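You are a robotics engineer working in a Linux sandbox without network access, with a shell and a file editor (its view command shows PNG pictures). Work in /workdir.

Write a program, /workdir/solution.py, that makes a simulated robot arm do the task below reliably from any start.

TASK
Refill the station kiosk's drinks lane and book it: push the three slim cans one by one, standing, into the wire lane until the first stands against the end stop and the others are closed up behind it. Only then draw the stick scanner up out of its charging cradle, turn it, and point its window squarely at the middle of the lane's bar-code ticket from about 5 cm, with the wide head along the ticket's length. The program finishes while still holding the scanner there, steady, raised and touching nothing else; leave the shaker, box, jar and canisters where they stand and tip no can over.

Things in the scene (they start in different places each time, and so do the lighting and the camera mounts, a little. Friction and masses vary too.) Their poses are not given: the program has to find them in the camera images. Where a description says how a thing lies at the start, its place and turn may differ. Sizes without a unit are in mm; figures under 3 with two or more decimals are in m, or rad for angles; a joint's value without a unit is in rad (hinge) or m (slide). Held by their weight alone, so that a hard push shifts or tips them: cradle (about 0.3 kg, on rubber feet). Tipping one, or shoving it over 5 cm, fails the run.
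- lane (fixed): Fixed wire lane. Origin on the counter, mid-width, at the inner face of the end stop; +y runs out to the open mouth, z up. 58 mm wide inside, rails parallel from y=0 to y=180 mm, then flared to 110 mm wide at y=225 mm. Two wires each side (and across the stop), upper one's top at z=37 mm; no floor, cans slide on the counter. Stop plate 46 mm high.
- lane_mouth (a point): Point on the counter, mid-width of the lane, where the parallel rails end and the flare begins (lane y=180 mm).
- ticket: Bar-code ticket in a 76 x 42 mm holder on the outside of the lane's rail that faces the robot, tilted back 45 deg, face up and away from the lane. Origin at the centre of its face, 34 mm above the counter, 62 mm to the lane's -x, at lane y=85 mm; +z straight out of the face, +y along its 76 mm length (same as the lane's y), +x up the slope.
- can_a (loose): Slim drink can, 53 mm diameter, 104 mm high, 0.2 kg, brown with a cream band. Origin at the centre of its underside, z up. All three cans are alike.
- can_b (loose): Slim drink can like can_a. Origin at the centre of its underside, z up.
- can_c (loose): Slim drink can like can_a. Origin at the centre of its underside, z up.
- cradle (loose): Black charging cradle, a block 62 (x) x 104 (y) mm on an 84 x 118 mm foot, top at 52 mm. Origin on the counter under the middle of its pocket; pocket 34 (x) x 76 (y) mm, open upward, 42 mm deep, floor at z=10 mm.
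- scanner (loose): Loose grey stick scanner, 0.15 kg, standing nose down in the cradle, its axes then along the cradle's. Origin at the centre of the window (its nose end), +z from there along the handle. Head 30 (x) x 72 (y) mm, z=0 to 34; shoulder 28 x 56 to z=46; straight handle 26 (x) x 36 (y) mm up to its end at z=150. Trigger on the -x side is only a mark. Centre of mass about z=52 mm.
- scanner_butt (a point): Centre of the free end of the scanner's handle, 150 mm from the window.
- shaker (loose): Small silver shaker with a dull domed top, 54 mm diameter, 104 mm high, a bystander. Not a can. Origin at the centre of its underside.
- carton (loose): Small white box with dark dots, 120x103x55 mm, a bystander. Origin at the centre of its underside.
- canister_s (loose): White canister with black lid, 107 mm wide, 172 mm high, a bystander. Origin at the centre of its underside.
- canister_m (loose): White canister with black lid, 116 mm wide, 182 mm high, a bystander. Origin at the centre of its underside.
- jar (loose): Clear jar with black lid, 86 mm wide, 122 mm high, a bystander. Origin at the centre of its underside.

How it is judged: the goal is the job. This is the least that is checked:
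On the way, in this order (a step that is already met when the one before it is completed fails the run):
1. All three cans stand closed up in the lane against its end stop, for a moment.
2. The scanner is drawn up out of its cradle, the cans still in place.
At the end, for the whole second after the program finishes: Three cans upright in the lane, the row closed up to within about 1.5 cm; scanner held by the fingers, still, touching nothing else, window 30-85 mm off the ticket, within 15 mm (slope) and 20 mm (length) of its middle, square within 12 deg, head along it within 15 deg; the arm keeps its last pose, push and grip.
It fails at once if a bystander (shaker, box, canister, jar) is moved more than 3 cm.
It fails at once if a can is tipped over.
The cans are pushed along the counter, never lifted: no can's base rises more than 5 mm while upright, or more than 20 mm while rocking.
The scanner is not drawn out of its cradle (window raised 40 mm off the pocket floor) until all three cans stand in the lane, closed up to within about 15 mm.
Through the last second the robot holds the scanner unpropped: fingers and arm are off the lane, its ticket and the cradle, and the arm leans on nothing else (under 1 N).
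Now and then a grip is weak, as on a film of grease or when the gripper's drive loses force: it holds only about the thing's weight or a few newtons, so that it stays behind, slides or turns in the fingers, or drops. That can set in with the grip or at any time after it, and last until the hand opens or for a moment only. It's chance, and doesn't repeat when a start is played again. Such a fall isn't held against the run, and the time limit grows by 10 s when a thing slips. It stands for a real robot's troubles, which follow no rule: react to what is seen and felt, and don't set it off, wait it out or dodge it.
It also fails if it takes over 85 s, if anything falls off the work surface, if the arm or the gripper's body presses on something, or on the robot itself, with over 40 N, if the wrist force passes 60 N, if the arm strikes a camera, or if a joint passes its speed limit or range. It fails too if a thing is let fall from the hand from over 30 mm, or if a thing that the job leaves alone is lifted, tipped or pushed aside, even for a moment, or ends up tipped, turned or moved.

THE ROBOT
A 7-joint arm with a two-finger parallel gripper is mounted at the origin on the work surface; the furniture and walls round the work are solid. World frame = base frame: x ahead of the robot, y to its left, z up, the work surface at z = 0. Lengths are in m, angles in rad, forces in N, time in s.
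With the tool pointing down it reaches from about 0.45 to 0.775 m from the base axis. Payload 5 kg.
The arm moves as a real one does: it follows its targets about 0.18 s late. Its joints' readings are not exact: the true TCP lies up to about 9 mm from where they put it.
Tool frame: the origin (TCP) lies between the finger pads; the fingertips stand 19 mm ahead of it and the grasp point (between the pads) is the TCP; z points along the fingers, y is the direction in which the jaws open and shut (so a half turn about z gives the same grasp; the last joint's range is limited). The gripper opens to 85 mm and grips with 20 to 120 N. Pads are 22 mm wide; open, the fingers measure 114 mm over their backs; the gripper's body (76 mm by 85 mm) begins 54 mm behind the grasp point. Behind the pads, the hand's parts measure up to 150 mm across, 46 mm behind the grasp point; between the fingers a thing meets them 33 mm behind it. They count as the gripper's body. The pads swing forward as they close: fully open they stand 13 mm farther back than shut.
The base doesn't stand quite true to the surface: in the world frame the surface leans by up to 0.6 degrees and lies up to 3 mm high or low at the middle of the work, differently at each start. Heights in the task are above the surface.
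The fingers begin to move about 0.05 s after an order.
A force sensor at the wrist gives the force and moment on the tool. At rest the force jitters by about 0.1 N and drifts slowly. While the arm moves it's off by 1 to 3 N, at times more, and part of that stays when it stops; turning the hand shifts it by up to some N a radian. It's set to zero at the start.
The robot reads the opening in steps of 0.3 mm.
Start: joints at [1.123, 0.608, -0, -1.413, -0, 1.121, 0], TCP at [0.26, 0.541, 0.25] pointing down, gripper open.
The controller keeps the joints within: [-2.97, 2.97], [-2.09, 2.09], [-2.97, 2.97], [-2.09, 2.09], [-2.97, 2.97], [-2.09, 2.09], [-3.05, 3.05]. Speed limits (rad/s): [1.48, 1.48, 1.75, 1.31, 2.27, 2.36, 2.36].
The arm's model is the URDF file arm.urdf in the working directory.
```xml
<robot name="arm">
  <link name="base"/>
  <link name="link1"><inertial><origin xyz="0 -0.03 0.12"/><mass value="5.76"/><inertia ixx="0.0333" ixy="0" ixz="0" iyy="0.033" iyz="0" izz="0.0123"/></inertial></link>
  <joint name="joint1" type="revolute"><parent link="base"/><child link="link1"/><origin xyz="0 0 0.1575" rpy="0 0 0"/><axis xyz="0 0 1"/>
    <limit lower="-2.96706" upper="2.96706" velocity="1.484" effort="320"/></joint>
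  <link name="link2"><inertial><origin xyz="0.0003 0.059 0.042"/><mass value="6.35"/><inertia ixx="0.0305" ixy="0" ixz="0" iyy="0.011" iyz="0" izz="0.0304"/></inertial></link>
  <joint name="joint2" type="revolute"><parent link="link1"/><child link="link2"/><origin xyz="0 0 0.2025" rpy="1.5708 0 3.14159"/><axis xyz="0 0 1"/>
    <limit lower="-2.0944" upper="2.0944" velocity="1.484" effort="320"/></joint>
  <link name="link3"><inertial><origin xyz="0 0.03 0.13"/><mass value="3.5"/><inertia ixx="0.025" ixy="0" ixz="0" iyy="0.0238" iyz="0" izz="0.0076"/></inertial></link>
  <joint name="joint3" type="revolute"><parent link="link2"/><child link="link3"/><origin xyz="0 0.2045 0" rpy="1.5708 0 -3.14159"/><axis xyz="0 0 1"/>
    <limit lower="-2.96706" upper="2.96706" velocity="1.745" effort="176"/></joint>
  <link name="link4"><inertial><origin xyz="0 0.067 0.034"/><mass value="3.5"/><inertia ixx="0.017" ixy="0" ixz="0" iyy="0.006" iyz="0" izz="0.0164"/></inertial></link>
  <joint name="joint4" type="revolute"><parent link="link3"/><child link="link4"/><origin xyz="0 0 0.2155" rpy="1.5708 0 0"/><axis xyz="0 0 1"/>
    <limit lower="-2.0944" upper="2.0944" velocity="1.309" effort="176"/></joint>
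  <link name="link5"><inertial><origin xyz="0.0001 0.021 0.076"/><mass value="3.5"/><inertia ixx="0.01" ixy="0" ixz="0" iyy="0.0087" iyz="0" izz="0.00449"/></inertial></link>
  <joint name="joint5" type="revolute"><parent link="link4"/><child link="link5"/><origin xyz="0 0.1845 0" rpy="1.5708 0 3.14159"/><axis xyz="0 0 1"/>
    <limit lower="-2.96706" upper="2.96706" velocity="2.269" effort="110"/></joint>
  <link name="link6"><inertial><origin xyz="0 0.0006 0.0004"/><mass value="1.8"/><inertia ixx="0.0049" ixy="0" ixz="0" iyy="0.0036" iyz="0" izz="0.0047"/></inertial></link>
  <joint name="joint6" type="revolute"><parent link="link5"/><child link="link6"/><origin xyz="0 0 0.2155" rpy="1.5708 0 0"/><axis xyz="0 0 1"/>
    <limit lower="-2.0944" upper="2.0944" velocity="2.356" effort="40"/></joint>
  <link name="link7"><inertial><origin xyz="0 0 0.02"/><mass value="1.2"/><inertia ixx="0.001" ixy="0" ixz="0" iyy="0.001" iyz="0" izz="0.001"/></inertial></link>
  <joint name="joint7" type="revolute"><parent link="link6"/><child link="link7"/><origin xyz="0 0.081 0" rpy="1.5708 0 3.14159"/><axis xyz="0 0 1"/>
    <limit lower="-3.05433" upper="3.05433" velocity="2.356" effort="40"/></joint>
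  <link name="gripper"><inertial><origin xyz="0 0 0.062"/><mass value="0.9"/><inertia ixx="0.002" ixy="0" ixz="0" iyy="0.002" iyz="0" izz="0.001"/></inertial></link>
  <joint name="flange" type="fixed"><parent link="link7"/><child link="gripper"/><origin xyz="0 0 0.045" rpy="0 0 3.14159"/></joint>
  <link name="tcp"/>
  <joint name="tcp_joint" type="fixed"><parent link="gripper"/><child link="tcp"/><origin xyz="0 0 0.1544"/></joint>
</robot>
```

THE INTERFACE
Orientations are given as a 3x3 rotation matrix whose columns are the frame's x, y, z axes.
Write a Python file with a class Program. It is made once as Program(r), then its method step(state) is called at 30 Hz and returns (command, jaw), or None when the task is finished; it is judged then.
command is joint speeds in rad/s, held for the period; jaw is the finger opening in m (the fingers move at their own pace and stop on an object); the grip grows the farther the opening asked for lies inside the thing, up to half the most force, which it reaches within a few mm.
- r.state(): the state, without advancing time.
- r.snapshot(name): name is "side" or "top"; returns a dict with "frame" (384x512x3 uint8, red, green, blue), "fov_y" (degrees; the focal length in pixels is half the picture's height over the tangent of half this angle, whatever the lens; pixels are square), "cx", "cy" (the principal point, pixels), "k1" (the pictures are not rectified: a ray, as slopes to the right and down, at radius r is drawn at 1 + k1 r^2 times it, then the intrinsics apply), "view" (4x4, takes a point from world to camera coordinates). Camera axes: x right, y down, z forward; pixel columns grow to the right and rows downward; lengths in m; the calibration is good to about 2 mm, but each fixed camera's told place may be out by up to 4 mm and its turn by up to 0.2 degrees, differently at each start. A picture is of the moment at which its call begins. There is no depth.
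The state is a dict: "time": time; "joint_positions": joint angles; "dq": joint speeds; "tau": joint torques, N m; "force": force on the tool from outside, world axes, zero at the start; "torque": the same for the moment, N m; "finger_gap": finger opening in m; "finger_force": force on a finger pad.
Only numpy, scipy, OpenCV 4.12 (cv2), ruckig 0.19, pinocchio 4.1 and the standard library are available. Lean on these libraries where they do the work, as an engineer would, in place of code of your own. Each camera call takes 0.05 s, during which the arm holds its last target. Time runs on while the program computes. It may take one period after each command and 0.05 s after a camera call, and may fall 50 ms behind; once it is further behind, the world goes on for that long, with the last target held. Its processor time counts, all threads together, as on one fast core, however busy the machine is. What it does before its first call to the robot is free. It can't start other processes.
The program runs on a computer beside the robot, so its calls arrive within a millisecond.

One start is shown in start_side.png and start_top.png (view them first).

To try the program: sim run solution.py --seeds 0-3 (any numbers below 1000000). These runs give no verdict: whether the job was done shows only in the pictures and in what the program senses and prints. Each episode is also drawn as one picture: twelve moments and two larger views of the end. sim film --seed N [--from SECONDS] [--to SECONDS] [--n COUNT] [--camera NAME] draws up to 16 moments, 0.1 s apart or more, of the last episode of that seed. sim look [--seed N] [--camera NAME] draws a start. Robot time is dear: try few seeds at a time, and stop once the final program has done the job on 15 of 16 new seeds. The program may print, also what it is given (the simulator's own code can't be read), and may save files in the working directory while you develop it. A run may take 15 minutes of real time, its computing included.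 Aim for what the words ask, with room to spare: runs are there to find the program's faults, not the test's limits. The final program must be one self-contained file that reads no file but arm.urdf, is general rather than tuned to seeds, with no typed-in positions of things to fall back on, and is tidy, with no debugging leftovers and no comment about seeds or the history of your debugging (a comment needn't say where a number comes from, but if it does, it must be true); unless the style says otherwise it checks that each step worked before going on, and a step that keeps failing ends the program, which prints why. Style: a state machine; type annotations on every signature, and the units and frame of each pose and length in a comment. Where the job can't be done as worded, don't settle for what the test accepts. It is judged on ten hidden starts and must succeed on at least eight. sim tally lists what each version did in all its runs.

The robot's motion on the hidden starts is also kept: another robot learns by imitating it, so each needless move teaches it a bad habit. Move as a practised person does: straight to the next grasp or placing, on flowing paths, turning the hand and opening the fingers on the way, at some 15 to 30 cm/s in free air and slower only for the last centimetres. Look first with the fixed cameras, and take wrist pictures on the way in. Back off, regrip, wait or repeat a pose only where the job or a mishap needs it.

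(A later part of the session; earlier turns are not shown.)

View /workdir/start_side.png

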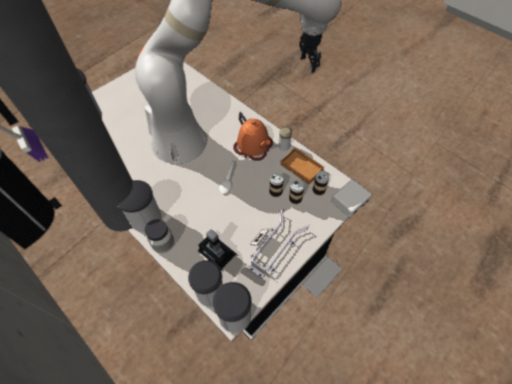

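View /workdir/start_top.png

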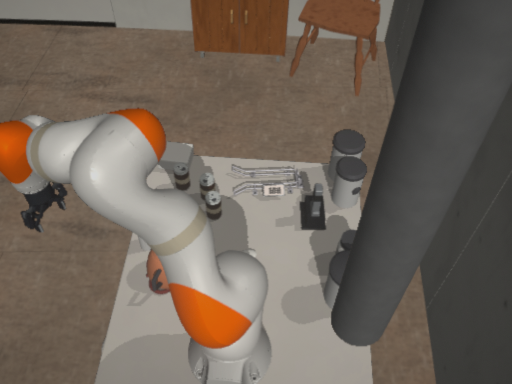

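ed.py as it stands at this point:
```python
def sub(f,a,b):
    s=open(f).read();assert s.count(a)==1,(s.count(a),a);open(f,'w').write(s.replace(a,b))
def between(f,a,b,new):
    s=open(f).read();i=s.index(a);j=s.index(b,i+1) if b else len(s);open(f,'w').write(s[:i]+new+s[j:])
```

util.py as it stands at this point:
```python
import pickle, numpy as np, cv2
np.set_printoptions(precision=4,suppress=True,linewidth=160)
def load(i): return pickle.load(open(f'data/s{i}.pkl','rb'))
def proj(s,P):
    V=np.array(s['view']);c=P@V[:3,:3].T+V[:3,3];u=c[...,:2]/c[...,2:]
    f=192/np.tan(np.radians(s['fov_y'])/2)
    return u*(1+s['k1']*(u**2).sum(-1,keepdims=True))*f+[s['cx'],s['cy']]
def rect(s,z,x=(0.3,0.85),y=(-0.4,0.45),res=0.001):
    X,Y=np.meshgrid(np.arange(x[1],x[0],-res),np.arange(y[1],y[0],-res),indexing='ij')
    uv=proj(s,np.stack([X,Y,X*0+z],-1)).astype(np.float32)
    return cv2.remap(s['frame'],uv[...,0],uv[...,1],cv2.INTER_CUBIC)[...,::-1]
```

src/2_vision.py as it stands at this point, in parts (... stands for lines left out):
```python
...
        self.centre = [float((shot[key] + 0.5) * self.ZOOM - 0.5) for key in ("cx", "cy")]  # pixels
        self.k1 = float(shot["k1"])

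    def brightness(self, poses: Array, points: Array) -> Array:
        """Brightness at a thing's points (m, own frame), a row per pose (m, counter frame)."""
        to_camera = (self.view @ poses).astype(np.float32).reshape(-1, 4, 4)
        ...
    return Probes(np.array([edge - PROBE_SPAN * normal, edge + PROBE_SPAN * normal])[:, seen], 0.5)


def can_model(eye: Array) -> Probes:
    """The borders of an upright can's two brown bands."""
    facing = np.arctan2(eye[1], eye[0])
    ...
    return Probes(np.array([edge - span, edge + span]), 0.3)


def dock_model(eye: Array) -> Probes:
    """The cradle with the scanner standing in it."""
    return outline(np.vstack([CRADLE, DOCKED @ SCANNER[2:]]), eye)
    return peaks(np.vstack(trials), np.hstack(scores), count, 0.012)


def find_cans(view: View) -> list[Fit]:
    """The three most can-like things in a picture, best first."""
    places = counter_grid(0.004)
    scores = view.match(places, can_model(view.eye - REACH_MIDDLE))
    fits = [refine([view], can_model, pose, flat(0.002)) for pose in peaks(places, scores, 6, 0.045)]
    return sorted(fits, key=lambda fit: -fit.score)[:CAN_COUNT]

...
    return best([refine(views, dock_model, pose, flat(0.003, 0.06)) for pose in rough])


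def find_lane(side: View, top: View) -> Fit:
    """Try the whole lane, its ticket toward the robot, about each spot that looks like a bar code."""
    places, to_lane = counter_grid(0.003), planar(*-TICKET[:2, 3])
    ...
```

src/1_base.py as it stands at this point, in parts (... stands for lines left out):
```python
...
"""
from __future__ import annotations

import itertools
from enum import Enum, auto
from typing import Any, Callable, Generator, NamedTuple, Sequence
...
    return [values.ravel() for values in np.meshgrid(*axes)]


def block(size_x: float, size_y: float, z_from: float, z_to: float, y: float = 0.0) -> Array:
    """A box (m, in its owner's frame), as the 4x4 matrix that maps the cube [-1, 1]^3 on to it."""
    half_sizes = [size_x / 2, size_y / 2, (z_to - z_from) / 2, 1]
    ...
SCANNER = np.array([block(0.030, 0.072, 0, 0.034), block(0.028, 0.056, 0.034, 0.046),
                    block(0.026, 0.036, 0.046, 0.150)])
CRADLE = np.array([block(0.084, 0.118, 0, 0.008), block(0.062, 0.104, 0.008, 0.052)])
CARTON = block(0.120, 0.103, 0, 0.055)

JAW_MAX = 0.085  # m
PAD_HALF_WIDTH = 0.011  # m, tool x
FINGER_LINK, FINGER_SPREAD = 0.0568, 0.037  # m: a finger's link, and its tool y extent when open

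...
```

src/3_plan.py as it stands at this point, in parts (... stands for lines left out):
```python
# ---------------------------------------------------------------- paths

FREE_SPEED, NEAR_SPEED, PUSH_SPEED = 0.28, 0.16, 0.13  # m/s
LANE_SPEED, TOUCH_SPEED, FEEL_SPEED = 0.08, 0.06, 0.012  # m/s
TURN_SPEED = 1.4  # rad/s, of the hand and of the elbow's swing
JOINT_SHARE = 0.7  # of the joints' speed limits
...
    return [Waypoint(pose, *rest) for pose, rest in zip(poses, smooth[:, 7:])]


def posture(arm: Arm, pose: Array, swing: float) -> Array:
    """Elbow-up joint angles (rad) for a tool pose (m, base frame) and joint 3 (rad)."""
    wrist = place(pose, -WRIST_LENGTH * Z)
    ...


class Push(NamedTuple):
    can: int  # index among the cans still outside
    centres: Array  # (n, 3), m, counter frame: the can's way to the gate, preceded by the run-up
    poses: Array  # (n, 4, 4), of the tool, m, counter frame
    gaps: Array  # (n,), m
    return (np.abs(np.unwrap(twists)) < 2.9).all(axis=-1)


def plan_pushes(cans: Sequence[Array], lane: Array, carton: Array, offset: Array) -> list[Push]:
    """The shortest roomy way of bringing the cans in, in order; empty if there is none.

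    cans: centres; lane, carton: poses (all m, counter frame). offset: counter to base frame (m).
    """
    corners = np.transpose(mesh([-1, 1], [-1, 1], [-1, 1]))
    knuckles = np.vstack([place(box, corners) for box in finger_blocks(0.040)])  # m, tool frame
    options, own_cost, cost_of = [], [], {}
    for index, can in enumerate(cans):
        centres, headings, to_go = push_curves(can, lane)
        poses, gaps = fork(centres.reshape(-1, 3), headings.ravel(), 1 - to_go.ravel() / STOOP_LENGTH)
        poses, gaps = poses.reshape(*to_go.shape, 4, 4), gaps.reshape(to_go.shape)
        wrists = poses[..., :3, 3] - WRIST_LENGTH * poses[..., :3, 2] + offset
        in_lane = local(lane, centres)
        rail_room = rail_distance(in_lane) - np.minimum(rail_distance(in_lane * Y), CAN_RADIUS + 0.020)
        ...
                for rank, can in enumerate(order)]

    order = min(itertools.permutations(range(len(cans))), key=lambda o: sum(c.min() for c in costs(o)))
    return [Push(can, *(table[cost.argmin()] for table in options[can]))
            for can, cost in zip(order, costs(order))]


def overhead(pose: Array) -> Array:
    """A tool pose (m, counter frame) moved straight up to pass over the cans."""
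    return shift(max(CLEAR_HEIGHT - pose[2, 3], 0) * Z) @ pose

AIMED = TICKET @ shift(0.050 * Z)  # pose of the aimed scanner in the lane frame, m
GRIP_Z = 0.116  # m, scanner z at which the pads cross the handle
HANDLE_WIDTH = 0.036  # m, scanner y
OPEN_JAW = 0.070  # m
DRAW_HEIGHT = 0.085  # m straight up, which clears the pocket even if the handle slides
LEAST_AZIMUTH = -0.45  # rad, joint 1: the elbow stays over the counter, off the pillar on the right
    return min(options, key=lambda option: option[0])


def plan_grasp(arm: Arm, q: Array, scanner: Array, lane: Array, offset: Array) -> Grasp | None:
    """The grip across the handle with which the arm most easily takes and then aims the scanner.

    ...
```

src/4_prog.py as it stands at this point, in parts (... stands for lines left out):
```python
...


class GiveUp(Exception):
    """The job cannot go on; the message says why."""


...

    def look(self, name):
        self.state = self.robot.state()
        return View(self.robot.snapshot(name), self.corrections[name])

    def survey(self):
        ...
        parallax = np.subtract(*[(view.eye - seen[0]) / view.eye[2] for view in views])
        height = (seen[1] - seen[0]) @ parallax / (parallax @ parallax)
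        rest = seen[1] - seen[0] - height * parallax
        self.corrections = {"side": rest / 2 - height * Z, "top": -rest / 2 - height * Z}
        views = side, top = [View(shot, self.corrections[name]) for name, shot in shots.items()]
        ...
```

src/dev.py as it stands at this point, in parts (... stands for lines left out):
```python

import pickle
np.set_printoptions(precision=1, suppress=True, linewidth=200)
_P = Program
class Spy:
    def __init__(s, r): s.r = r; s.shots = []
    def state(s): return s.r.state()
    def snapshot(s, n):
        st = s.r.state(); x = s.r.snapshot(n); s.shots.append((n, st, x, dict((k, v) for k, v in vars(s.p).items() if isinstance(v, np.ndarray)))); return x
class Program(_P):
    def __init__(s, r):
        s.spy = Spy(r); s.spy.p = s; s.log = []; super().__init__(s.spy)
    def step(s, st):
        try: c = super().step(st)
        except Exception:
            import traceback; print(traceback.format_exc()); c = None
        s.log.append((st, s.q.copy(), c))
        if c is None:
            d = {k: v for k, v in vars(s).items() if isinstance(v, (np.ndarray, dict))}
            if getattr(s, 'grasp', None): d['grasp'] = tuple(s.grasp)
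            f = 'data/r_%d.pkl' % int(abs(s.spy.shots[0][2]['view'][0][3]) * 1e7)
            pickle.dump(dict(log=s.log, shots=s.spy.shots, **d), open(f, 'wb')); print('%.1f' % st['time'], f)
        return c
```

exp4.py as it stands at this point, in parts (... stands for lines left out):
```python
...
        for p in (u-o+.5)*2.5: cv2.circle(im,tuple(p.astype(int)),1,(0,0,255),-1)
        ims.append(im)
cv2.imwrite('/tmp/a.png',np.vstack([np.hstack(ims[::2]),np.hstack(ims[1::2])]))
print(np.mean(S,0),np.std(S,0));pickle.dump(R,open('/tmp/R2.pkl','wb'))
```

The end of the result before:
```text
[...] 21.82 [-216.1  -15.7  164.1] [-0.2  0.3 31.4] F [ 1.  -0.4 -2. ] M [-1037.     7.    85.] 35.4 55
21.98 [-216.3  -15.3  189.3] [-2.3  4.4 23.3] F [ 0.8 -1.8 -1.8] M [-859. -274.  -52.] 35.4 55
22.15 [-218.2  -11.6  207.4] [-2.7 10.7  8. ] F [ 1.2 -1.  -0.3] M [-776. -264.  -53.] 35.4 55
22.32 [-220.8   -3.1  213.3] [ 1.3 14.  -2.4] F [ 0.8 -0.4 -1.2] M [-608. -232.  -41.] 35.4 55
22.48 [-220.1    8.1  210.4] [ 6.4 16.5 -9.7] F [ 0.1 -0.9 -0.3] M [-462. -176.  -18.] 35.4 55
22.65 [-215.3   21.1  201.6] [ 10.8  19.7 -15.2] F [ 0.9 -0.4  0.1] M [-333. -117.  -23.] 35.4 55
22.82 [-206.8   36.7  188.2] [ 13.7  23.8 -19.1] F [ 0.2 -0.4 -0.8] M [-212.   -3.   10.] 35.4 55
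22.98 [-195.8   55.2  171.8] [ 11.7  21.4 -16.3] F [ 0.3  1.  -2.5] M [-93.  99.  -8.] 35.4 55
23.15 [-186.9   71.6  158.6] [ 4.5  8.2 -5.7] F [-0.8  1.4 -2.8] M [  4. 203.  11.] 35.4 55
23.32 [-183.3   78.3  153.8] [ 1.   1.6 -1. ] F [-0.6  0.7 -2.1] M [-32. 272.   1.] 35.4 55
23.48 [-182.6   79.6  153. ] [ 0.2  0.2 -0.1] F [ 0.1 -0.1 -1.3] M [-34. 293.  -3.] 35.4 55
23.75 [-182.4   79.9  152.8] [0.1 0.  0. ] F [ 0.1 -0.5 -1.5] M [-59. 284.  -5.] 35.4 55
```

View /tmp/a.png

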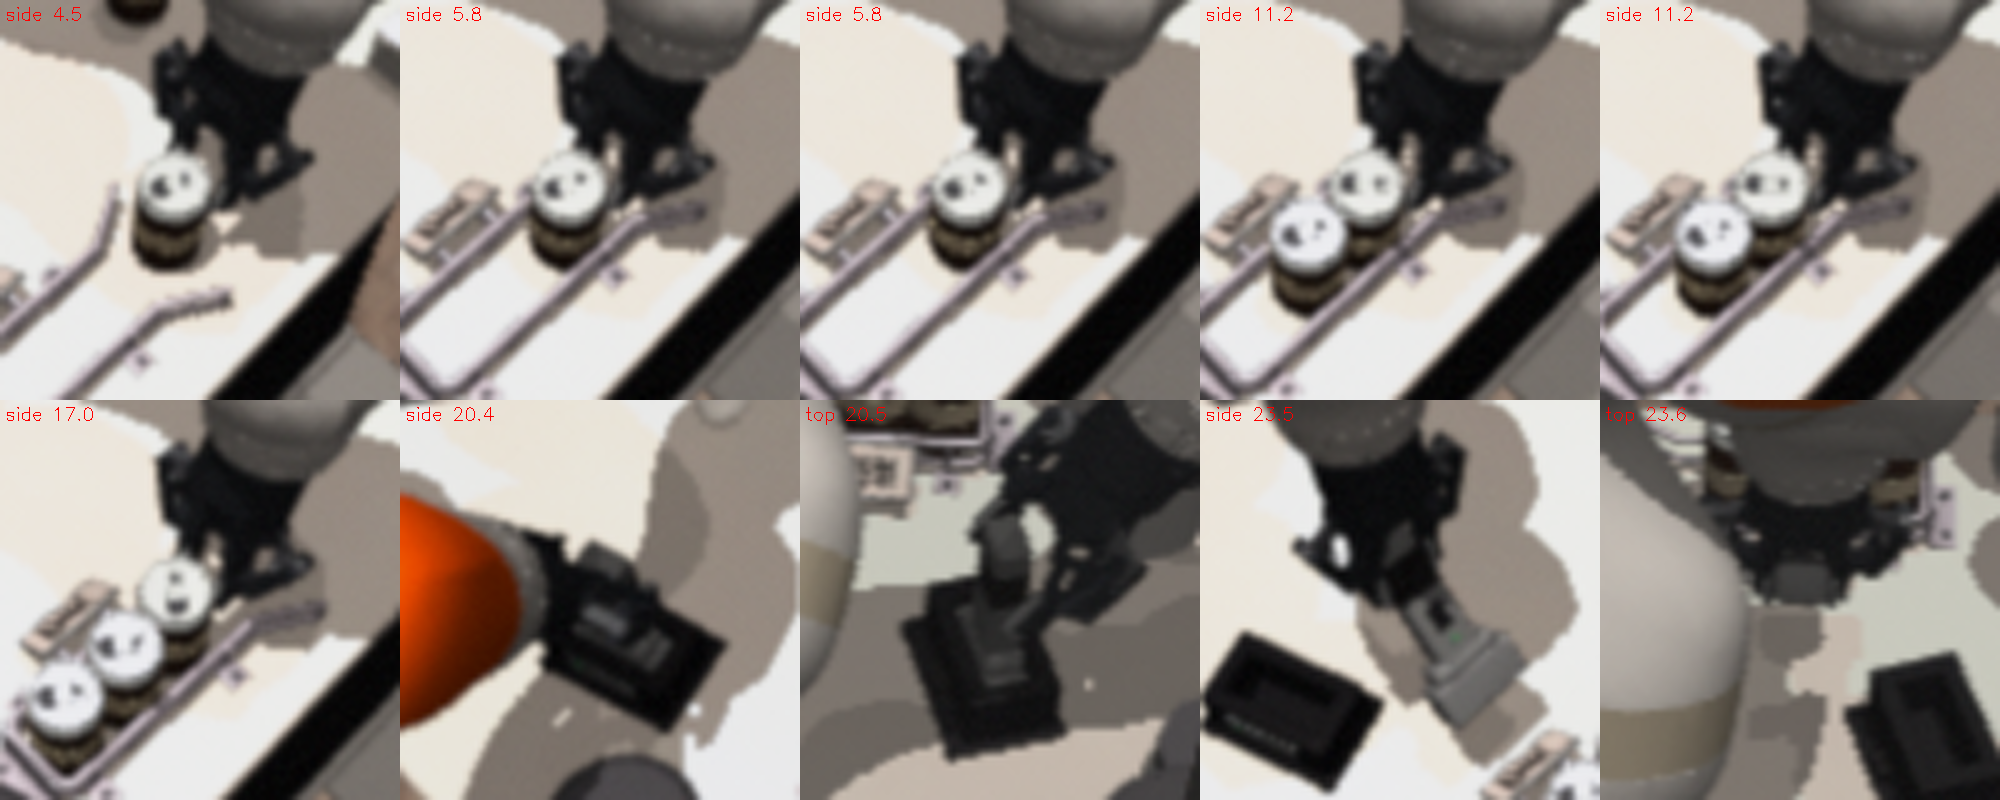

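```bash
cd /workdir; python - <<'E'
from ed import *
f='src/2_vision.py'
between(f,"def can_model","def dock_model",'''def can_model(eye: Array, above: float = 0.0) -> Probes:
    """An upright can's lid and the borders of its two brown bands, from a height (m, can z) up."""
    facing = np.arctan2(eye[1], eye[0])
    front = planar(0, 0, facing + np.linspace(-1.1, 1.1, 9))[:, :3, 0]
    sides = planar(0, 0, facing + np.repeat([-np.pi / 2, np.pi / 2], 5))[:, :3, 0]
    around = planar(0, 0, np.arange(20) * np.pi / 10)[:, :3, 0]
    heights = np.tile([0.015, 0.025, 0.035, 0.076, 0.086], 2)[:, None]  # m, can z
    points = [(CAN_RADIUS - GLARE) * sides + heights * Z, 0.0215 * around + CAN_HEIGHT * Z]
    normals = [sides, -around]
    for height, lighter in ((0.008, -Z), (0.044, Z), (0.069, -Z), (0.093, Z)):  # m, can z
        points.append(CAN_RADIUS * front + height * Z)
        normals.append(across(points[-1], np.cross(Z, front), lighter, eye))
    edge, span = np.vstack(points), PROBE_SPAN * np.vstack(normals)
    return Probes(np.array([edge - span, edge + span])[:, edge[:, 2] > above], 0.3)


def can_top_model(eye: Array) -> Probes:
    """What shows of a can that stands in a row."""
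    return can_model(eye, 0.09)


''')
sub(f,"def find_cans(view: View)","def find_cans(view: View)")
sub(f,"for pose in peaks(places, scores, 6, 0.045)]","for pose in peaks(places, scores, 6, 0.045)]")
sub(f,'''    def brightness(self''','''    def changes_since(self, earlier: View) -> View:
        """This view, drawn dark where it differs from an earlier picture by the same camera."""
        changes = copy.copy(self)
        changes.image = 1 - np.abs(self.image - earlier.image)
        return changes

    def brightness(self''')
open(f,'a').write('''def find_held_scanner(view: View, hand: Array, expected: Array) -> Fit:
    """The gripped scanner, which may have turned or slid between the pads.

    hand, expected: poses of the tool and of an unmoved scanner (m, counter frame).
    """
    screens = hand @ np.vstack([finger_blocks(HANDLE_WIDTH), [HAND_BODY]])
    in_hand = np.linalg.inv(hand) @ expected  # pose, m, tool frame
    angle, sideways, slide = mesh(np.radians([-4, -2, 0, 2, 4]), np.arange(-2, 3) * 0.0015,
                                  np.arange(-0.046, 0.011, 0.002))  # rad, m, m
    moved = turn(np.outer(angle, Y)) @ in_hand @ shift(np.outer(sideways, Y) + np.outer(slide, Z))
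    fits = []
    for coarse in np.radians(np.arange(-90, 91, 10)):
        pivot = hand @ turn(coarse * Y)
        middle = pivot @ in_hand
        if middle[2, 2] > expected[2, 2] - 0.05:  # gravity only turns it toward hanging
            probes = outline(SCANNER, local(middle, view.eye), np.linalg.inv(middle) @ screens)
            scores = view.match(pivot @ moved, probes)
            fits.append(Fit(pivot @ moved[scores.argmax()], float(scores.max())))
    return best(fits)


def find_loose_scanner(changes: Sequence[View], lane: Array) -> Fit:
    """The scanner, standing, lying or leaning on the near side of the lane (pose: m, counter frame)."""
    def model(eye: Array) -> Probes:
        return outline(SCANNER, eye)

    places = counter_grid(0.005)
    in_lane = local(lane, places[:, :3, 3])
    places = places[(in_lane[:, 0] < -0.05) & (in_lane[:, 1] < 0.30)]
    corners = np.vstack([place(box, CUBE) for box in SCANNER])  # m, scanner frame
    core = np.array([-0.01 * Y, 0.01 * Y, -0.01 * X, 0.01 * X])  # m, about the scanner's shoulder
    fits = []
    for pitch, floor in [(pitch, 0.0) for pitch in (0, 30, 45, 60, 75, 90, 105, 120)] + [(90, 0.052)]:
        resting = turn(np.radians(pitch) * Y) @ shift(-0.03 * Z)
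        height = floor - place(resting, corners)[:, 2].min()  # m, counter z of the shoulder
        changed = np.max([view.brightness(places, core + height * Z).mean(axis=1) for view in changes], axis=0)
        turns = planar(0, 0, np.arange(36) * np.pi / 18) @ shift(height * Z) @ resting
        rough = sweep(changes, model, places[np.argsort(changed)[:1500]], turns, 1)[0]
        fits.append(refine(changes, model, rough, [0.003] * 3 + [0.05] * 3, 3))
    return best(fits)


''')
f='src/1_base.py'
sub(f,"import itertools","import copy\nimport itertools")
sub(f,"from enum","from collections import Counter\nfrom enum")
sub(f,"def block(size_x","CUBE = np.transpose(mesh([-1, 1], [-1, 1], [-1, 1]))\n\n\ndef block(size_x")
sub(f,"CARTON = block(0.120, 0.103, 0, 0.055)\n","""CARTON = block(0.120, 0.103, 0, 0.055)
FULL_LANE = np.array([block(0.07, 0.17, 0, CAN_HEIGHT, 0.08), block(0.16, 0.25, 0, 0.05, 0.10)])
HANDLE_WIDTH = 0.036  # m, scanner y
""")
f='src/3_plan.py'
sub(f,"HANDLE_WIDTH = 0.036  # m, scanner y\n","")
sub(f,"""    corners = np.transpose(mesh([-1, 1], [-1, 1], [-1, 1]))
    knuckles = np.vstack([place(box, corners)""","""    knuckles = np.vstack([place(box, CUBE)""")
sub(f,"def posture(",'''def as_read(pose: Array, error: Array) -> Array:
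    """A tool pose, or a stack (m, counter frame), as the joint readings give it (m, base frame).

    error: of the readings (m; outward from the robot, to its left and up, as it turns with the arm).
    """
    azimuth = np.arctan2(pose[..., 1, 3], pose[..., 0, 3])
    return shift(planar(0, 0, azimuth)[..., :3, :3] @ error) @ pose


def posture(''')
sub(f,"carton: Array, offset: Array","carton: Array, error: Array")
sub(f,"offset: counter to base frame (m).","error: see `as_read`.")
sub(f,"wrists = poses[..., :3, 3] - WRIST_LENGTH * poses[..., :3, 2] + offset","wrists = (as_read(poses, error) @ shift(-WRIST_LENGTH * Z))[..., :3, 3]  # m, base frame")
sub(f,"    can: int  # index among the cans still outside\n","")
sub(f,"Push(can, *(table","Push(*(table")
sub(f,"def overhead(",'''def straight_push(can: Array, lane: Array) -> Push:
    """The run-up to a can (centre) that is already in the lane (pose; both m, counter frame)."""
    centres = place(lane, np.outer(local(lane, can)[1] + np.array([RUN_UP, RUN_UP / 2]), Y))
    return Push(centres, *fork(centres, np.arctan2(-lane[1, 1], -lane[0, 1]), np.ones(2)))


def overhead(''')
between(f,"def plan_grasp",None,'''def plan_grasp(arm: Arm, q: Array, scanner: Array, lane: Array, cradle: Array,
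               error: Array) -> Grasp | None:
    """The grip across the handle with which the arm most easily takes and then aims the scanner.

    q: present joints (rad). scanner, lane, cradle: poses (m, counter frame). error: see `as_read`.
    """
    slants = (35, 40, 45, 50) if scanner[2, 2] > 0.9 else (45, 60, 75, 90)  # degrees off the handle
    hand = np.vstack([place(box, CUBE) for box in (*finger_blocks(OPEN_JAW), HAND_BODY)])  # m, tool frame
    tips = np.vstack([place(box, CUBE) for box in finger_blocks(HANDLE_WIDTH)])  # m, tool frame
    obstacles = np.vstack([lane @ FULL_LANE, cradle @ CRADLE])
    options: list[tuple[float, Grasp | None]] = [(1e3, None)]
    for side, slant, flip in itertools.product((0, np.pi), np.radians(slants), (0, np.pi)):
        turned = scanner @ planar(0, 0, side)
        hold = shift(GRIP_Z * Z) @ turn((np.pi + slant) * Y) @ planar(0, 0, flip)
        steepness = -(turned @ hold)[2, 2]
        if steepness < 0.6:
            continue
        too_low = 0.005 - place(turned @ hold, tips)[:, 2].min()  # m, counter z
        hold = hold @ shift(-max(0.004, too_low / steepness) * Z)
        room = min(block_distance(box, place(turned @ hold, hand)).min() for box in obstacles)  # m
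        to_take, taking = easiest_posture(arm, as_read(turned @ hold, error), q)
        if room > 0 and np.isfinite(to_take):
            to_aim, _ = easiest_posture(arm, as_read(lane @ AIMED @ hold, error), taking)
            options.append((to_take + to_aim + 200 * max(0.015 - room, 0), Grasp(turned, hold, taking[2])))
    return min(options, key=lambda option: option[0])[1]


''')
sub(f,"GRIP_Z =","SET_ASIDE = planar(-0.115, 0.19)  # pose in the lane frame, m, where it is stood for a new grip\nGRIP_Z =")
sub(f,"0.08, 0.06, 0.012","0.08, 0.05, 0.010")
E
cat > src/4_prog.py <<'E'
# ---------------------------------------------------------------- the state machine

SEEN = 0.2  # least score at which a thing counts as seen
BUMP_FORCE = 22.0  # N at the wrist that stops any move
STOP_TORQUE = 0.3  # N m at the wrist, over the row's drag, that tells of the end stop
LANDING_FORCE = 4.0  # N upward that tells that the scanner has been set down
FIRM_GRIP = 20.0  # N on a pad
SLIP_TURN, SLIP_SHIFT = np.radians(7), 0.012  # rad, m: a scanner seen farther out has slipped
MAX_TRIES = 4


class Step(Enum):
    SURVEY = auto()
    PUSH = auto()
    CHECK_ROW = auto()
    FIND_CANS = auto()
    REACH = auto()
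    GRIP = auto()
    AIM = auto()
    CHECK_AIM = auto()
    SET_DOWN = auto()
    FIND_SCANNER = auto()
    DONE = auto()


class GiveUp(Exception):
    """The job cannot go on; the message says why."""


Command = tuple[Array, float]  # joint speeds (rad/s) and finger opening (m)
Action = Generator[Command, None, Step]  # a step's commands, then the step that follows


def seen(fit: Fit, name: str) -> Array:
    """The pose (m, counter frame) of a thing that the job cannot do without."""
    if fit.score < SEEN:
        raise GiveUp(f"cannot see the {name}")
    return fit.pose


class Program:
    """Each step is a generator that yields one command per period and returns the next step."""

    def __init__(self, r: Any) -> None:
        cv2.setNumThreads(1)
        self.robot, self.arm = r, Arm()
        self.state: dict[str, Any] = r.state()
        self.q = np.array(self.state["joint_positions"])  # rad, the joints' targets
        self.target = Waypoint(self.arm.pose(self.q), JAW_MAX, FREE_SPEED)
        self.lookout = planar(0, 0, -self.q[0] / 2) @ self.target.pose  # m, counter frame: hides nothing
        self.leaving: list[Waypoint] = []  # how the next move begins, to get clear of the last place
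        self.error = np.zeros(3)  # m, of the joint readings; see `as_read`
        self.eased_error = np.zeros(3)  # m, follows `error` without jumps
        self.corrections: dict[str, Array] = {}  # m, per camera; see `View`
        self.first_views: dict[str, View] = {}
        self.lane = self.cradle = self.carton = self.scanner = np.eye(4)  # poses, m, counter frame
        self.hold = np.eye(4)  # pose of the tool in the scanner frame, m
        self.pushes: list[Push] = []
        self.tries: Counter[Step] = Counter()
        self.commands = self.run()

    def step(self, state: dict[str, Any]) -> Command | None:
        self.state = state
        return next(self.commands, None)

    def run(self) -> Generator[Command, None, None]:
        actions: dict[Step, Callable[[], Action]] = {
            Step.SURVEY: self.survey, Step.PUSH: self.push, Step.CHECK_ROW: self.check_row,
            Step.FIND_CANS: self.find_cans, Step.REACH: self.reach, Step.GRIP: self.grip,
            Step.AIM: self.aim, Step.CHECK_AIM: self.check_aim, Step.SET_DOWN: self.set_down,
            Step.FIND_SCANNER: self.find_scanner}
        step = Step.SURVEY
        try:
            while step is not Step.DONE:
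                step = yield from actions[step]()
            print("Done: the lane is full and the scanner is aimed at its ticket.")
        except GiveUp as reason:
            print(f"Giving up in {step.name}: {reason}.")

    def retry(self, step: Step, reason: str) -> Step:
        """Go to a step that puts a mishap right, unless it has been tried too often."""
        self.tries[step] += 1
        if self.tries[step] > MAX_TRIES:
            raise GiveUp(f"{reason}, again and again")
        print(f"{self.state['time']:.1f} s: {reason}; going to {step.name}.")
        return step

    # Moving and sensing

    def command(self, point: Waypoint) -> Command:
        self.target = point
        self.eased_error = self.eased_error + 0.2 * (self.error - self.eased_error)
        q = self.arm.solve(as_read(point.pose, self.eased_error), point.swing, self.q)
        limits = self.arm.model.upperPositionLimit - 0.015  # rad
        speeds = (np.clip(q, -limits, limits) - self.q) / PERIOD
        speeds /= max(1.0, np.max(np.abs(speeds) / self.arm.model.velocityLimit) / 0.85)
        self.q = self.q + speeds * PERIOD
        return speeds, float(point.jaw)

    def follow(self, route: Sequence[Waypoint],
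               until: Callable[[], bool] | None = None) -> Generator[Command, None, bool]:
        """Move along a route; False if a bump or `until` has stopped the hand short."""
        most_force = max(BUMP_FORCE, np.linalg.norm(self.state["force"]) + 10)  # N
        for point in blend([self.target, *route]):
            if np.linalg.norm(self.state["force"]) > most_force or (until and until()):
                yield self.command(self.target._replace(pose=self.hand()))
                return False
            yield self.command(point)
        return True

    def dwell(self, seconds: float, jaw: float | None = None) -> Generator[Command, None, None]:
        """Let the arm catch up, or the fingers move to an opening (m)."""
        for _ in range(round(seconds / PERIOD)):
            yield self.command(self.target if jaw is None else self.target._replace(jaw=jaw))

    def way_to(self, goal: Waypoint) -> list[Waypoint]:
        """A route out of the present place and over to a goal in free air."""
        route, self.leaving = self.leaving, []
        return route + transit(self.arm, route[-1] if route else self.target, goal)

    def hand(self) -> Array:
        """The tool's present pose (m, counter frame)."""
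        return as_read(self.arm.pose(np.asarray(self.state["joint_positions"])), -self.error)

    def look(self, camera: str) -> View:
        """A picture, with `state` brought up to its moment."""
        self.state = self.robot.state()
        return View(self.robot.snapshot(camera), self.corrections[camera])

    def learn_error(self, expected: Array, found: Array) -> None:
        """Correct the hand's place by where a point on it was found (both m, counter frame)."""
        x, y = self.hand()[:2, 3]
        self.error = self.error + local(planar(0, 0, np.arctan2(y, x)), expected - found)

    def can_in_fork(self) -> Array:
        """Centre (m, counter frame) of a can that the fingertips push toward the end stop."""
        hand, gap = self.hand(), min(self.state["finger_gap"], 2 * CAN_RADIUS)
        ahead = -np.sign(hand[:3, 0] @ self.lane[:3, 1]) * X  # tool frame
        touch = place(hand, PAD_HALF_WIDTH * ahead + fingertip(gap) * Z) * (X + Y)
        return touch + np.sqrt(CAN_RADIUS ** 2 - (gap / 2) ** 2) * unit(hand[:3, :3] @ ahead * (X + Y))

    def has_handle(self) -> bool:
        return abs(self.state["finger_gap"] - HANDLE_WIDTH) < 0.005

    def grip_is_firm(self) -> bool:
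        return self.has_handle() and self.state["finger_force"] > FIRM_GRIP

    # The steps

    def survey(self) -> Action:
        """Find everything, the hand included, in one picture from each camera, and plan the pushes."""
        shots = {camera: self.robot.snapshot(camera) for camera in ("side", "top")}
        as_told = [View(shot, np.zeros(3)) for shot in shots.values()]
        cradle = seen(find_cradle(as_told), "cradle")
        self.corrections = dict(zip(shots, reconcile(as_told, cradle)))
        self.first_views = {camera: View(shot, self.corrections[camera]) for camera, shot in shots.items()}
        views = side, top = list(self.first_views.values())
        self.cradle = refine(views, dock_model, cradle, flat(0.003, 0.03)).pose
        self.scanner = self.cradle @ DOCKED
        self.lane = refine([side], lane_model, seen(find_lane(side, top), "lane"), flat(0.0007)).pose
        self.carton = find_carton(views, self.lane).pose
        hand = seen(find_hand(views, self.hand(), self.state["finger_gap"]), "hand")
        self.learn_error(self.hand()[:3, 3], hand[:3, 3])
        self.eased_error = self.error
        self.plan_cans(side)
        yield self.command(self.target._replace(pose=self.hand()))
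        return Step.PUSH

    def plan_cans(self, side: View) -> None:
        inside, outside = [], []  # centres, m, counter frame
        for fit in find_cans(side):
            can = seen(fit, "three cans standing")[:3, 3]
            x, y, _ = local(self.lane, can)
            (inside if abs(x) < WIRE_X and y < GATE_Y + 0.015 else outside).append(can)
        self.pushes = plan_pushes(outside, self.lane, self.carton, self.error)
        if len(self.pushes) < len(outside):
            raise GiveUp("a can stands where it cannot be pushed into the lane")
        if inside:
            hindmost = max(inside, key=lambda can: local(self.lane, can)[1])
            if not outside or local(self.lane, hindmost)[1] > ROW_END_Y + CAN_RADIUS:
                self.pushes.insert(0, straight_push(hindmost, self.lane))

    def push(self) -> Action:
        """Bring the next can just inside the lane; it moves the earlier ones on ahead of it."""
        centres, poses, gaps = self.pushes.pop(0)
        flipped = self.target.pose[:3, 0] @ self.lane[:3, 1] < 0
        if not within_twist(poses) or (flipped and within_twist(poses @ HALF_TURN)):
            poses = poses @ HALF_TURN

        def in_lane(y: float, speed: float) -> Waypoint:  # y: m, lane y of the can; speed: m/s
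            onward = (y - local(self.lane, centres[-1])[1]) * self.lane[:3, 1]
            return Waypoint(shift(onward) @ poses[-1], gaps[-1], speed)

        gone = np.cumsum(np.linalg.norm(np.diff(centres, axis=0), axis=1))  # m
        speeds = np.minimum(np.interp(gone, [0.02, 0.04], [TOUCH_SPEED, PUSH_SPEED]),
                            np.interp(gone[-1] - gone, [0.04, 0.08], [LANE_SPEED, PUSH_SPEED]))
        route = self.way_to(Waypoint(overhead(poses[0]), gaps[0], FREE_SPEED))
        route += map(Waypoint, poses, gaps, np.r_[NEAR_SPEED, speeds])
        route.append(in_lane(ROW_END_Y + 0.005, LANE_SPEED))
        if self.pushes:
            first = len(self.pushes) == CAN_COUNT - 1
            yield from self.follow(route, self.gate_check() if first else None)
        else:
            yield from self.follow(route + [in_lane(ROW_END_Y - 0.010, FEEL_SPEED)], self.end_stop_check())
        back = shift(0.016 * self.lane[:3, 1] + 0.012 * Z) @ self.target.pose
        self.leaving = [Waypoint(back, gaps[-1], NEAR_SPEED), Waypoint(overhead(back), gaps[-1], FREE_SPEED)]
        return Step.CHECK_ROW

    def gate_check(self) -> Callable[[], bool]:
        """A watch that centres the hand on the lane from one picture of the can nearing the flare."""
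        looked = False

        def can_is_lost() -> bool:
            nonlocal looked
            x, y, _ = local(self.lane, self.can_in_fork())
            if looked or self.hand()[2, 3] > CAN_HEIGHT - 0.015 or abs(x) > WIRE_X or y > FLARE_Y + 0.005:
                return False
            looked = True
            side = self.look("side")
            can = refine([side], can_model, shift(self.can_in_fork()), flat(0.003))
            if can.score > 2 * SEEN:
                self.learn_error(self.can_in_fork(), can.pose[:3, 3])
            return can.score < SEEN

        return can_is_lost

    def end_stop_check(self) -> Callable[[], bool]:
        """A watch for the row meeting the stop. The wrist's torque shows it more cleanly than its force."""
        drag = [0.0]  # N m about the lane's x axis

        def row_is_home() -> bool:
            torque = float(self.state["torque"] @ self.lane[:3, 0])
            if self.target.speed > 2 * FEEL_SPEED or local(self.lane, self.can_in_fork())[1] > MOUTH_Y:
                drag.append(torque)
                return False
            return torque > np.median(drag[-10:]) + STOP_TORQUE

        return row_is_home

    def check_row(self) -> Action:
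        """See that the cans pushed so far stand in a row, and after the last that it is at the stop."""
        yield from self.dwell(0.1)
        side = self.look("side")
        last_y = local(self.lane, self.can_in_fork())[1] if self.pushes else ROW_END_Y  # m, lane y
        for rank in range(CAN_COUNT - len(self.pushes)):
            y = last_y - 2 * CAN_RADIUS * rank  # m, lane y
            can = refine([side], can_top_model, self.lane @ shift(y * Y), flat(0.003))
            if y > MOUTH_Y or can.score < SEEN or abs(local(self.lane, can.pose[:3, 3])[1] - y) > 0.007:
                return self.retry(Step.FIND_CANS, "a can is not in its place in the lane")
        return Step.PUSH if self.pushes else Step.REACH

    def find_cans(self) -> Action:
        yield from self.follow(self.way_to(Waypoint(self.lookout, self.target.jaw, FREE_SPEED)))
        self.plan_cans(self.look("side"))
        return Step.PUSH

    def reach(self) -> Action:
        """Bring the open fingers down on either side of the scanner's handle."""
        grasp = plan_grasp(self.arm, self.q, self.scanner, self.lane, self.cradle, self.error)
        if grasp is None:
            raise GiveUp("the scanner lies where no grip lets the arm aim it")
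        self.scanner, self.hold = grasp.scanner, grasp.hold
        pose = self.scanner @ self.hold
        above = overhead(shift(0.055 * Z) @ pose @ shift(-0.025 * Z))
        route = self.way_to(Waypoint(above, OPEN_JAW, FREE_SPEED, grasp.swing))
        if not (yield from self.follow(route + [Waypoint(pose, OPEN_JAW, NEAR_SPEED, grasp.swing)])):
            return self.retry(Step.FIND_SCANNER, "the hand met something on its way to the scanner")
        return Step.GRIP

    def grip(self) -> Action:
        for _ in range(round(1.0 / PERIOD)):
            yield from self.dwell(PERIOD, jaw=0.0)
            if self.grip_is_firm():
                drawn = overhead(shift(DRAW_HEIGHT * Z) @ self.target.pose)
                self.leaving = [self.target._replace(pose=drawn, speed=NEAR_SPEED)]
                return Step.AIM
        if not self.has_handle():
            return self.retry(Step.FIND_SCANNER, "the fingers missed the handle")
        yield from self.dwell(0.4, OPEN_JAW)
        return self.retry(Step.GRIP, "the grip is weak")

    def aim(self) -> Action:
        """Draw the scanner up, turn it and bring its window before the ticket, in one move."""
        pose = self.lane @ AIMED @ self.hold
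        effort, q = easiest_posture(self.arm, as_read(pose, self.error), self.q)
        if not np.isfinite(effort):
            return self.retry(Step.SET_DOWN, "the scanner cannot be aimed with this grip")
        route = self.way_to(Waypoint(pose, 0.0, CARRY_SPEED, q[2]))
        if not (yield from self.follow(route, lambda: not self.grip_is_firm())):
            return self.retry(Step.SET_DOWN, "the grip gave way or the scanner caught on something")
        return Step.CHECK_AIM

    def check_aim(self) -> Action:
        """See that the scanner still sits in the fingers as it was taken."""
        yield from self.dwell(0.3)
        side = self.look("side")
        expected = self.hand() @ np.linalg.inv(self.hold)  # pose, m, counter frame
        scanner = find_held_scanner(side, self.hand(), expected)
        turned = angle_between(scanner.pose, expected)  # rad
        hold = np.linalg.inv(scanner.pose) @ self.hand()
        slid = np.linalg.norm(hold[:3, 3] - self.hold[:3, 3])  # m
        if self.grip_is_firm() and turned < SLIP_TURN and slid < SLIP_SHIFT:
            return Step.DONE
        return self.retry(Step.SET_DOWN, "the scanner has slipped in the fingers")

    def set_down(self) -> Action:
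        """Stand a badly held scanner up for a new grip: in the cradle if over it, else on the counter."""
        if not self.has_handle():
            return Step.FIND_SCANNER
        pose = self.scanner @ self.hold
        docked = np.allclose(self.scanner[:2, 3], self.cradle[:2, 3])
        if docked and np.linalg.norm(self.hand()[:2, 3] - pose[:2, 3]) < 0.003:
            route = [self.target._replace(pose=pose, speed=LANE_SPEED)]
        else:
            yield from self.dwell(0.2)
            side = self.look("side")
            scanner = find_held_scanner(side, self.hand(), self.hand() @ np.linalg.inv(self.hold))
            pose = self.lane @ SET_ASIDE @ np.linalg.inv(scanner.pose) @ self.hand()
            route = self.way_to(Waypoint(shift(0.07 * Z) @ pose, 0.0, CARRY_SPEED))
            route += [Waypoint(shift(0.015 * Z) @ pose, 0.0, LANE_SPEED),
                      Waypoint(shift(-0.012 * Z) @ pose, 0.0, 2 * FEEL_SPEED)]
        yield from self.follow(route, lambda: self.state["force"][2] > LANDING_FORCE or not self.has_handle())
        return Step.FIND_SCANNER

    def find_scanner(self) -> Action:
        """Let go, clear the cameras' view and see where the scanner has come to rest."""
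        yield from self.dwell(0.4, OPEN_JAW)
        clear = overhead(shift(DRAW_HEIGHT * Z) @ self.target.pose)
        self.leaving = [self.target._replace(pose=clear, speed=NEAR_SPEED)]
        yield from self.follow(self.way_to(Waypoint(self.lookout, OPEN_JAW, FREE_SPEED)))
        views = [self.look(camera) for camera in self.first_views]
        self.cradle = refine(views, lambda eye: outline(CRADLE, eye), self.cradle, flat(0.004, 0.05), 5).pose
        loose = find_loose_scanner(list(map(View.changes_since, views, self.first_views.values())), self.lane)
        self.scanner = loose.pose if loose.score > SEEN else self.cradle @ DOCKED
        return Step.REACH
E
python - <<'E'
from ed import *
sub('src/2_vision.py','def find_lane','''def reconcile(views: Sequence[View], cradle: Array) -> list[Array]:
    """Corrections (m; see `View`) with which two cameras agree on the cradle (rough pose, m, as told).

    Parallax gives the counter's height; the rest of the disagreement is shared between the cameras.
    """
    first, second = (refine([view], dock_model, cradle, flat(0.003, 0.03)).pose[:3, 3] for view in views)
    parallax = np.subtract(*[(view.eye - first) / view.eye[2] for view in views])
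    height = (second - first) @ parallax / (parallax @ parallax)  # m, base z
    rest = second - first - height * parallax
    return [rest / 2 - height * Z, -rest / 2 - height * Z]


def find_lane''')
sub('src/3_plan.py',"FREE_SPEED, NEAR_SPEED, PUSH_SPEED = 0.28, 0.16, 0.13","FREE_SPEED, CARRY_SPEED, NEAR_SPEED, PUSH_SPEED = 0.28, 0.20, 0.16, 0.13")
sub('src/dev.py',"    def step(s, st):",'''    def learn_error(s, a, b):
        super().learn_error(a, b); print('error', s.error * 1e3)
    def step(s, st):''')
sub('src/dev.py',"_P = Program",'''_P = Program
_refine = refine
def refine(v, m, p, *a):
    f = _refine(v, m, p, *a)
    if m is can_top_model: print('row %.2f' % f.score, local(p, f.pose[:3, 3])[:2] * 1e3, end='; ')
    return f
_held = find_held_scanner
def find_held_scanner(v, h, e):
    f = _held(v, h, e); print('held %.2f' % f.score, local(e, f.pose[:3, 3]) * 1e3, '%.0f deg' % np.degrees(angle_between(e, f.pose))); return f
_loose = find_loose_scanner
def find_loose_scanner(*a):
    f = _loose(*a); print('loose %.2f' % f.score, f.pose[:3, 3] * 1e3, f.pose[2, :3] * 100); return f''')
sub('src/dev.py',"            f = 'data/r_","""            F = np.array([np.linalg.norm(l[0]['force']) for l in s.log]); print('knocks', ['%.1fs %.0fN' % (s.log[i][0]['time'], F[i]) for i in range(len(F)) if F[i] > 6.5 and F[i] == F[max(0, i - 10):i + 10].max()])
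            f = 'data/r_""")
E
cat src/[1234]*.py > lib.py; cat > exp6.py <<'E'
from util import *
from lib import *
np.set_printoptions(precision=1)
R=pickle.load(open('/tmp/R2.pkl','rb'));D=[];S=[]
for i in range(40):
    v=View(load(i)['side'],np.zeros(3));c=find_cans(v);S.append([f.score for f in c])
    for f in c:
        g=refine([v],can_top_model,f.pose,flat(.003));D.append(np.r_[(g.pose-f.pose)[:2,3]*1e3,g.score*100])
    P=np.array([f.pose[:2,3] for f in c]);Q=np.array([T[:2,3] for T in R[i][0]])
    e=np.linalg.norm((P-P.mean(0))[:,None]-(Q-Q.mean(0)),axis=2).min(1).max()
    if e>.002: print(i,e)
print(np.min(S,0)*100,np.mean(D,0),np.std(D,0),np.min(D,0),np.max(D,0))
d=pickle.load(open('data/run5.pkl','rb'));L=d['lane']
for k,ys in((3,[.14]),(5,[.137,.084]),(7,[.1325,.0795,.0265])):
    v=View(d['shots'][k][2],d['corrections']['side'])
    for y in ys+[.19]:
        f=refine([v],can_top_model,L@shift(y*Y),flat(.003));print(k,y,round(f.score,2),local(L,f.pose[:3,3])*1e3)
E
python exp6.py
```

```text
[46.1 43.7 40. ] [ 0.3 -0.4 42.3] [0.6 0.6 8.5] [-1.9 -1.5 22.5] [ 1.5  1.9 62.1]
3 0.14 0.61 [  1.5 139.6   0. ]
3 0.19 0.02 [  9.4 200.9   0. ]
5 0.137 0.46 [  3.  137.7   0. ]
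5 0.084 0.69 [ 0.4 82.5  0. ]
5 0.19 0.0 [  7.9 197.9   0. ]
7 0.1325 0.46 [ -0.7 131.    0. ]
7 0.0795 0.57 [ 3.4 79.5  0. ]
7 0.0265 0.64 [ 2.6 23.9  0. ]
7 0.19 0.04 [  1.9 191.1   0. ]
```

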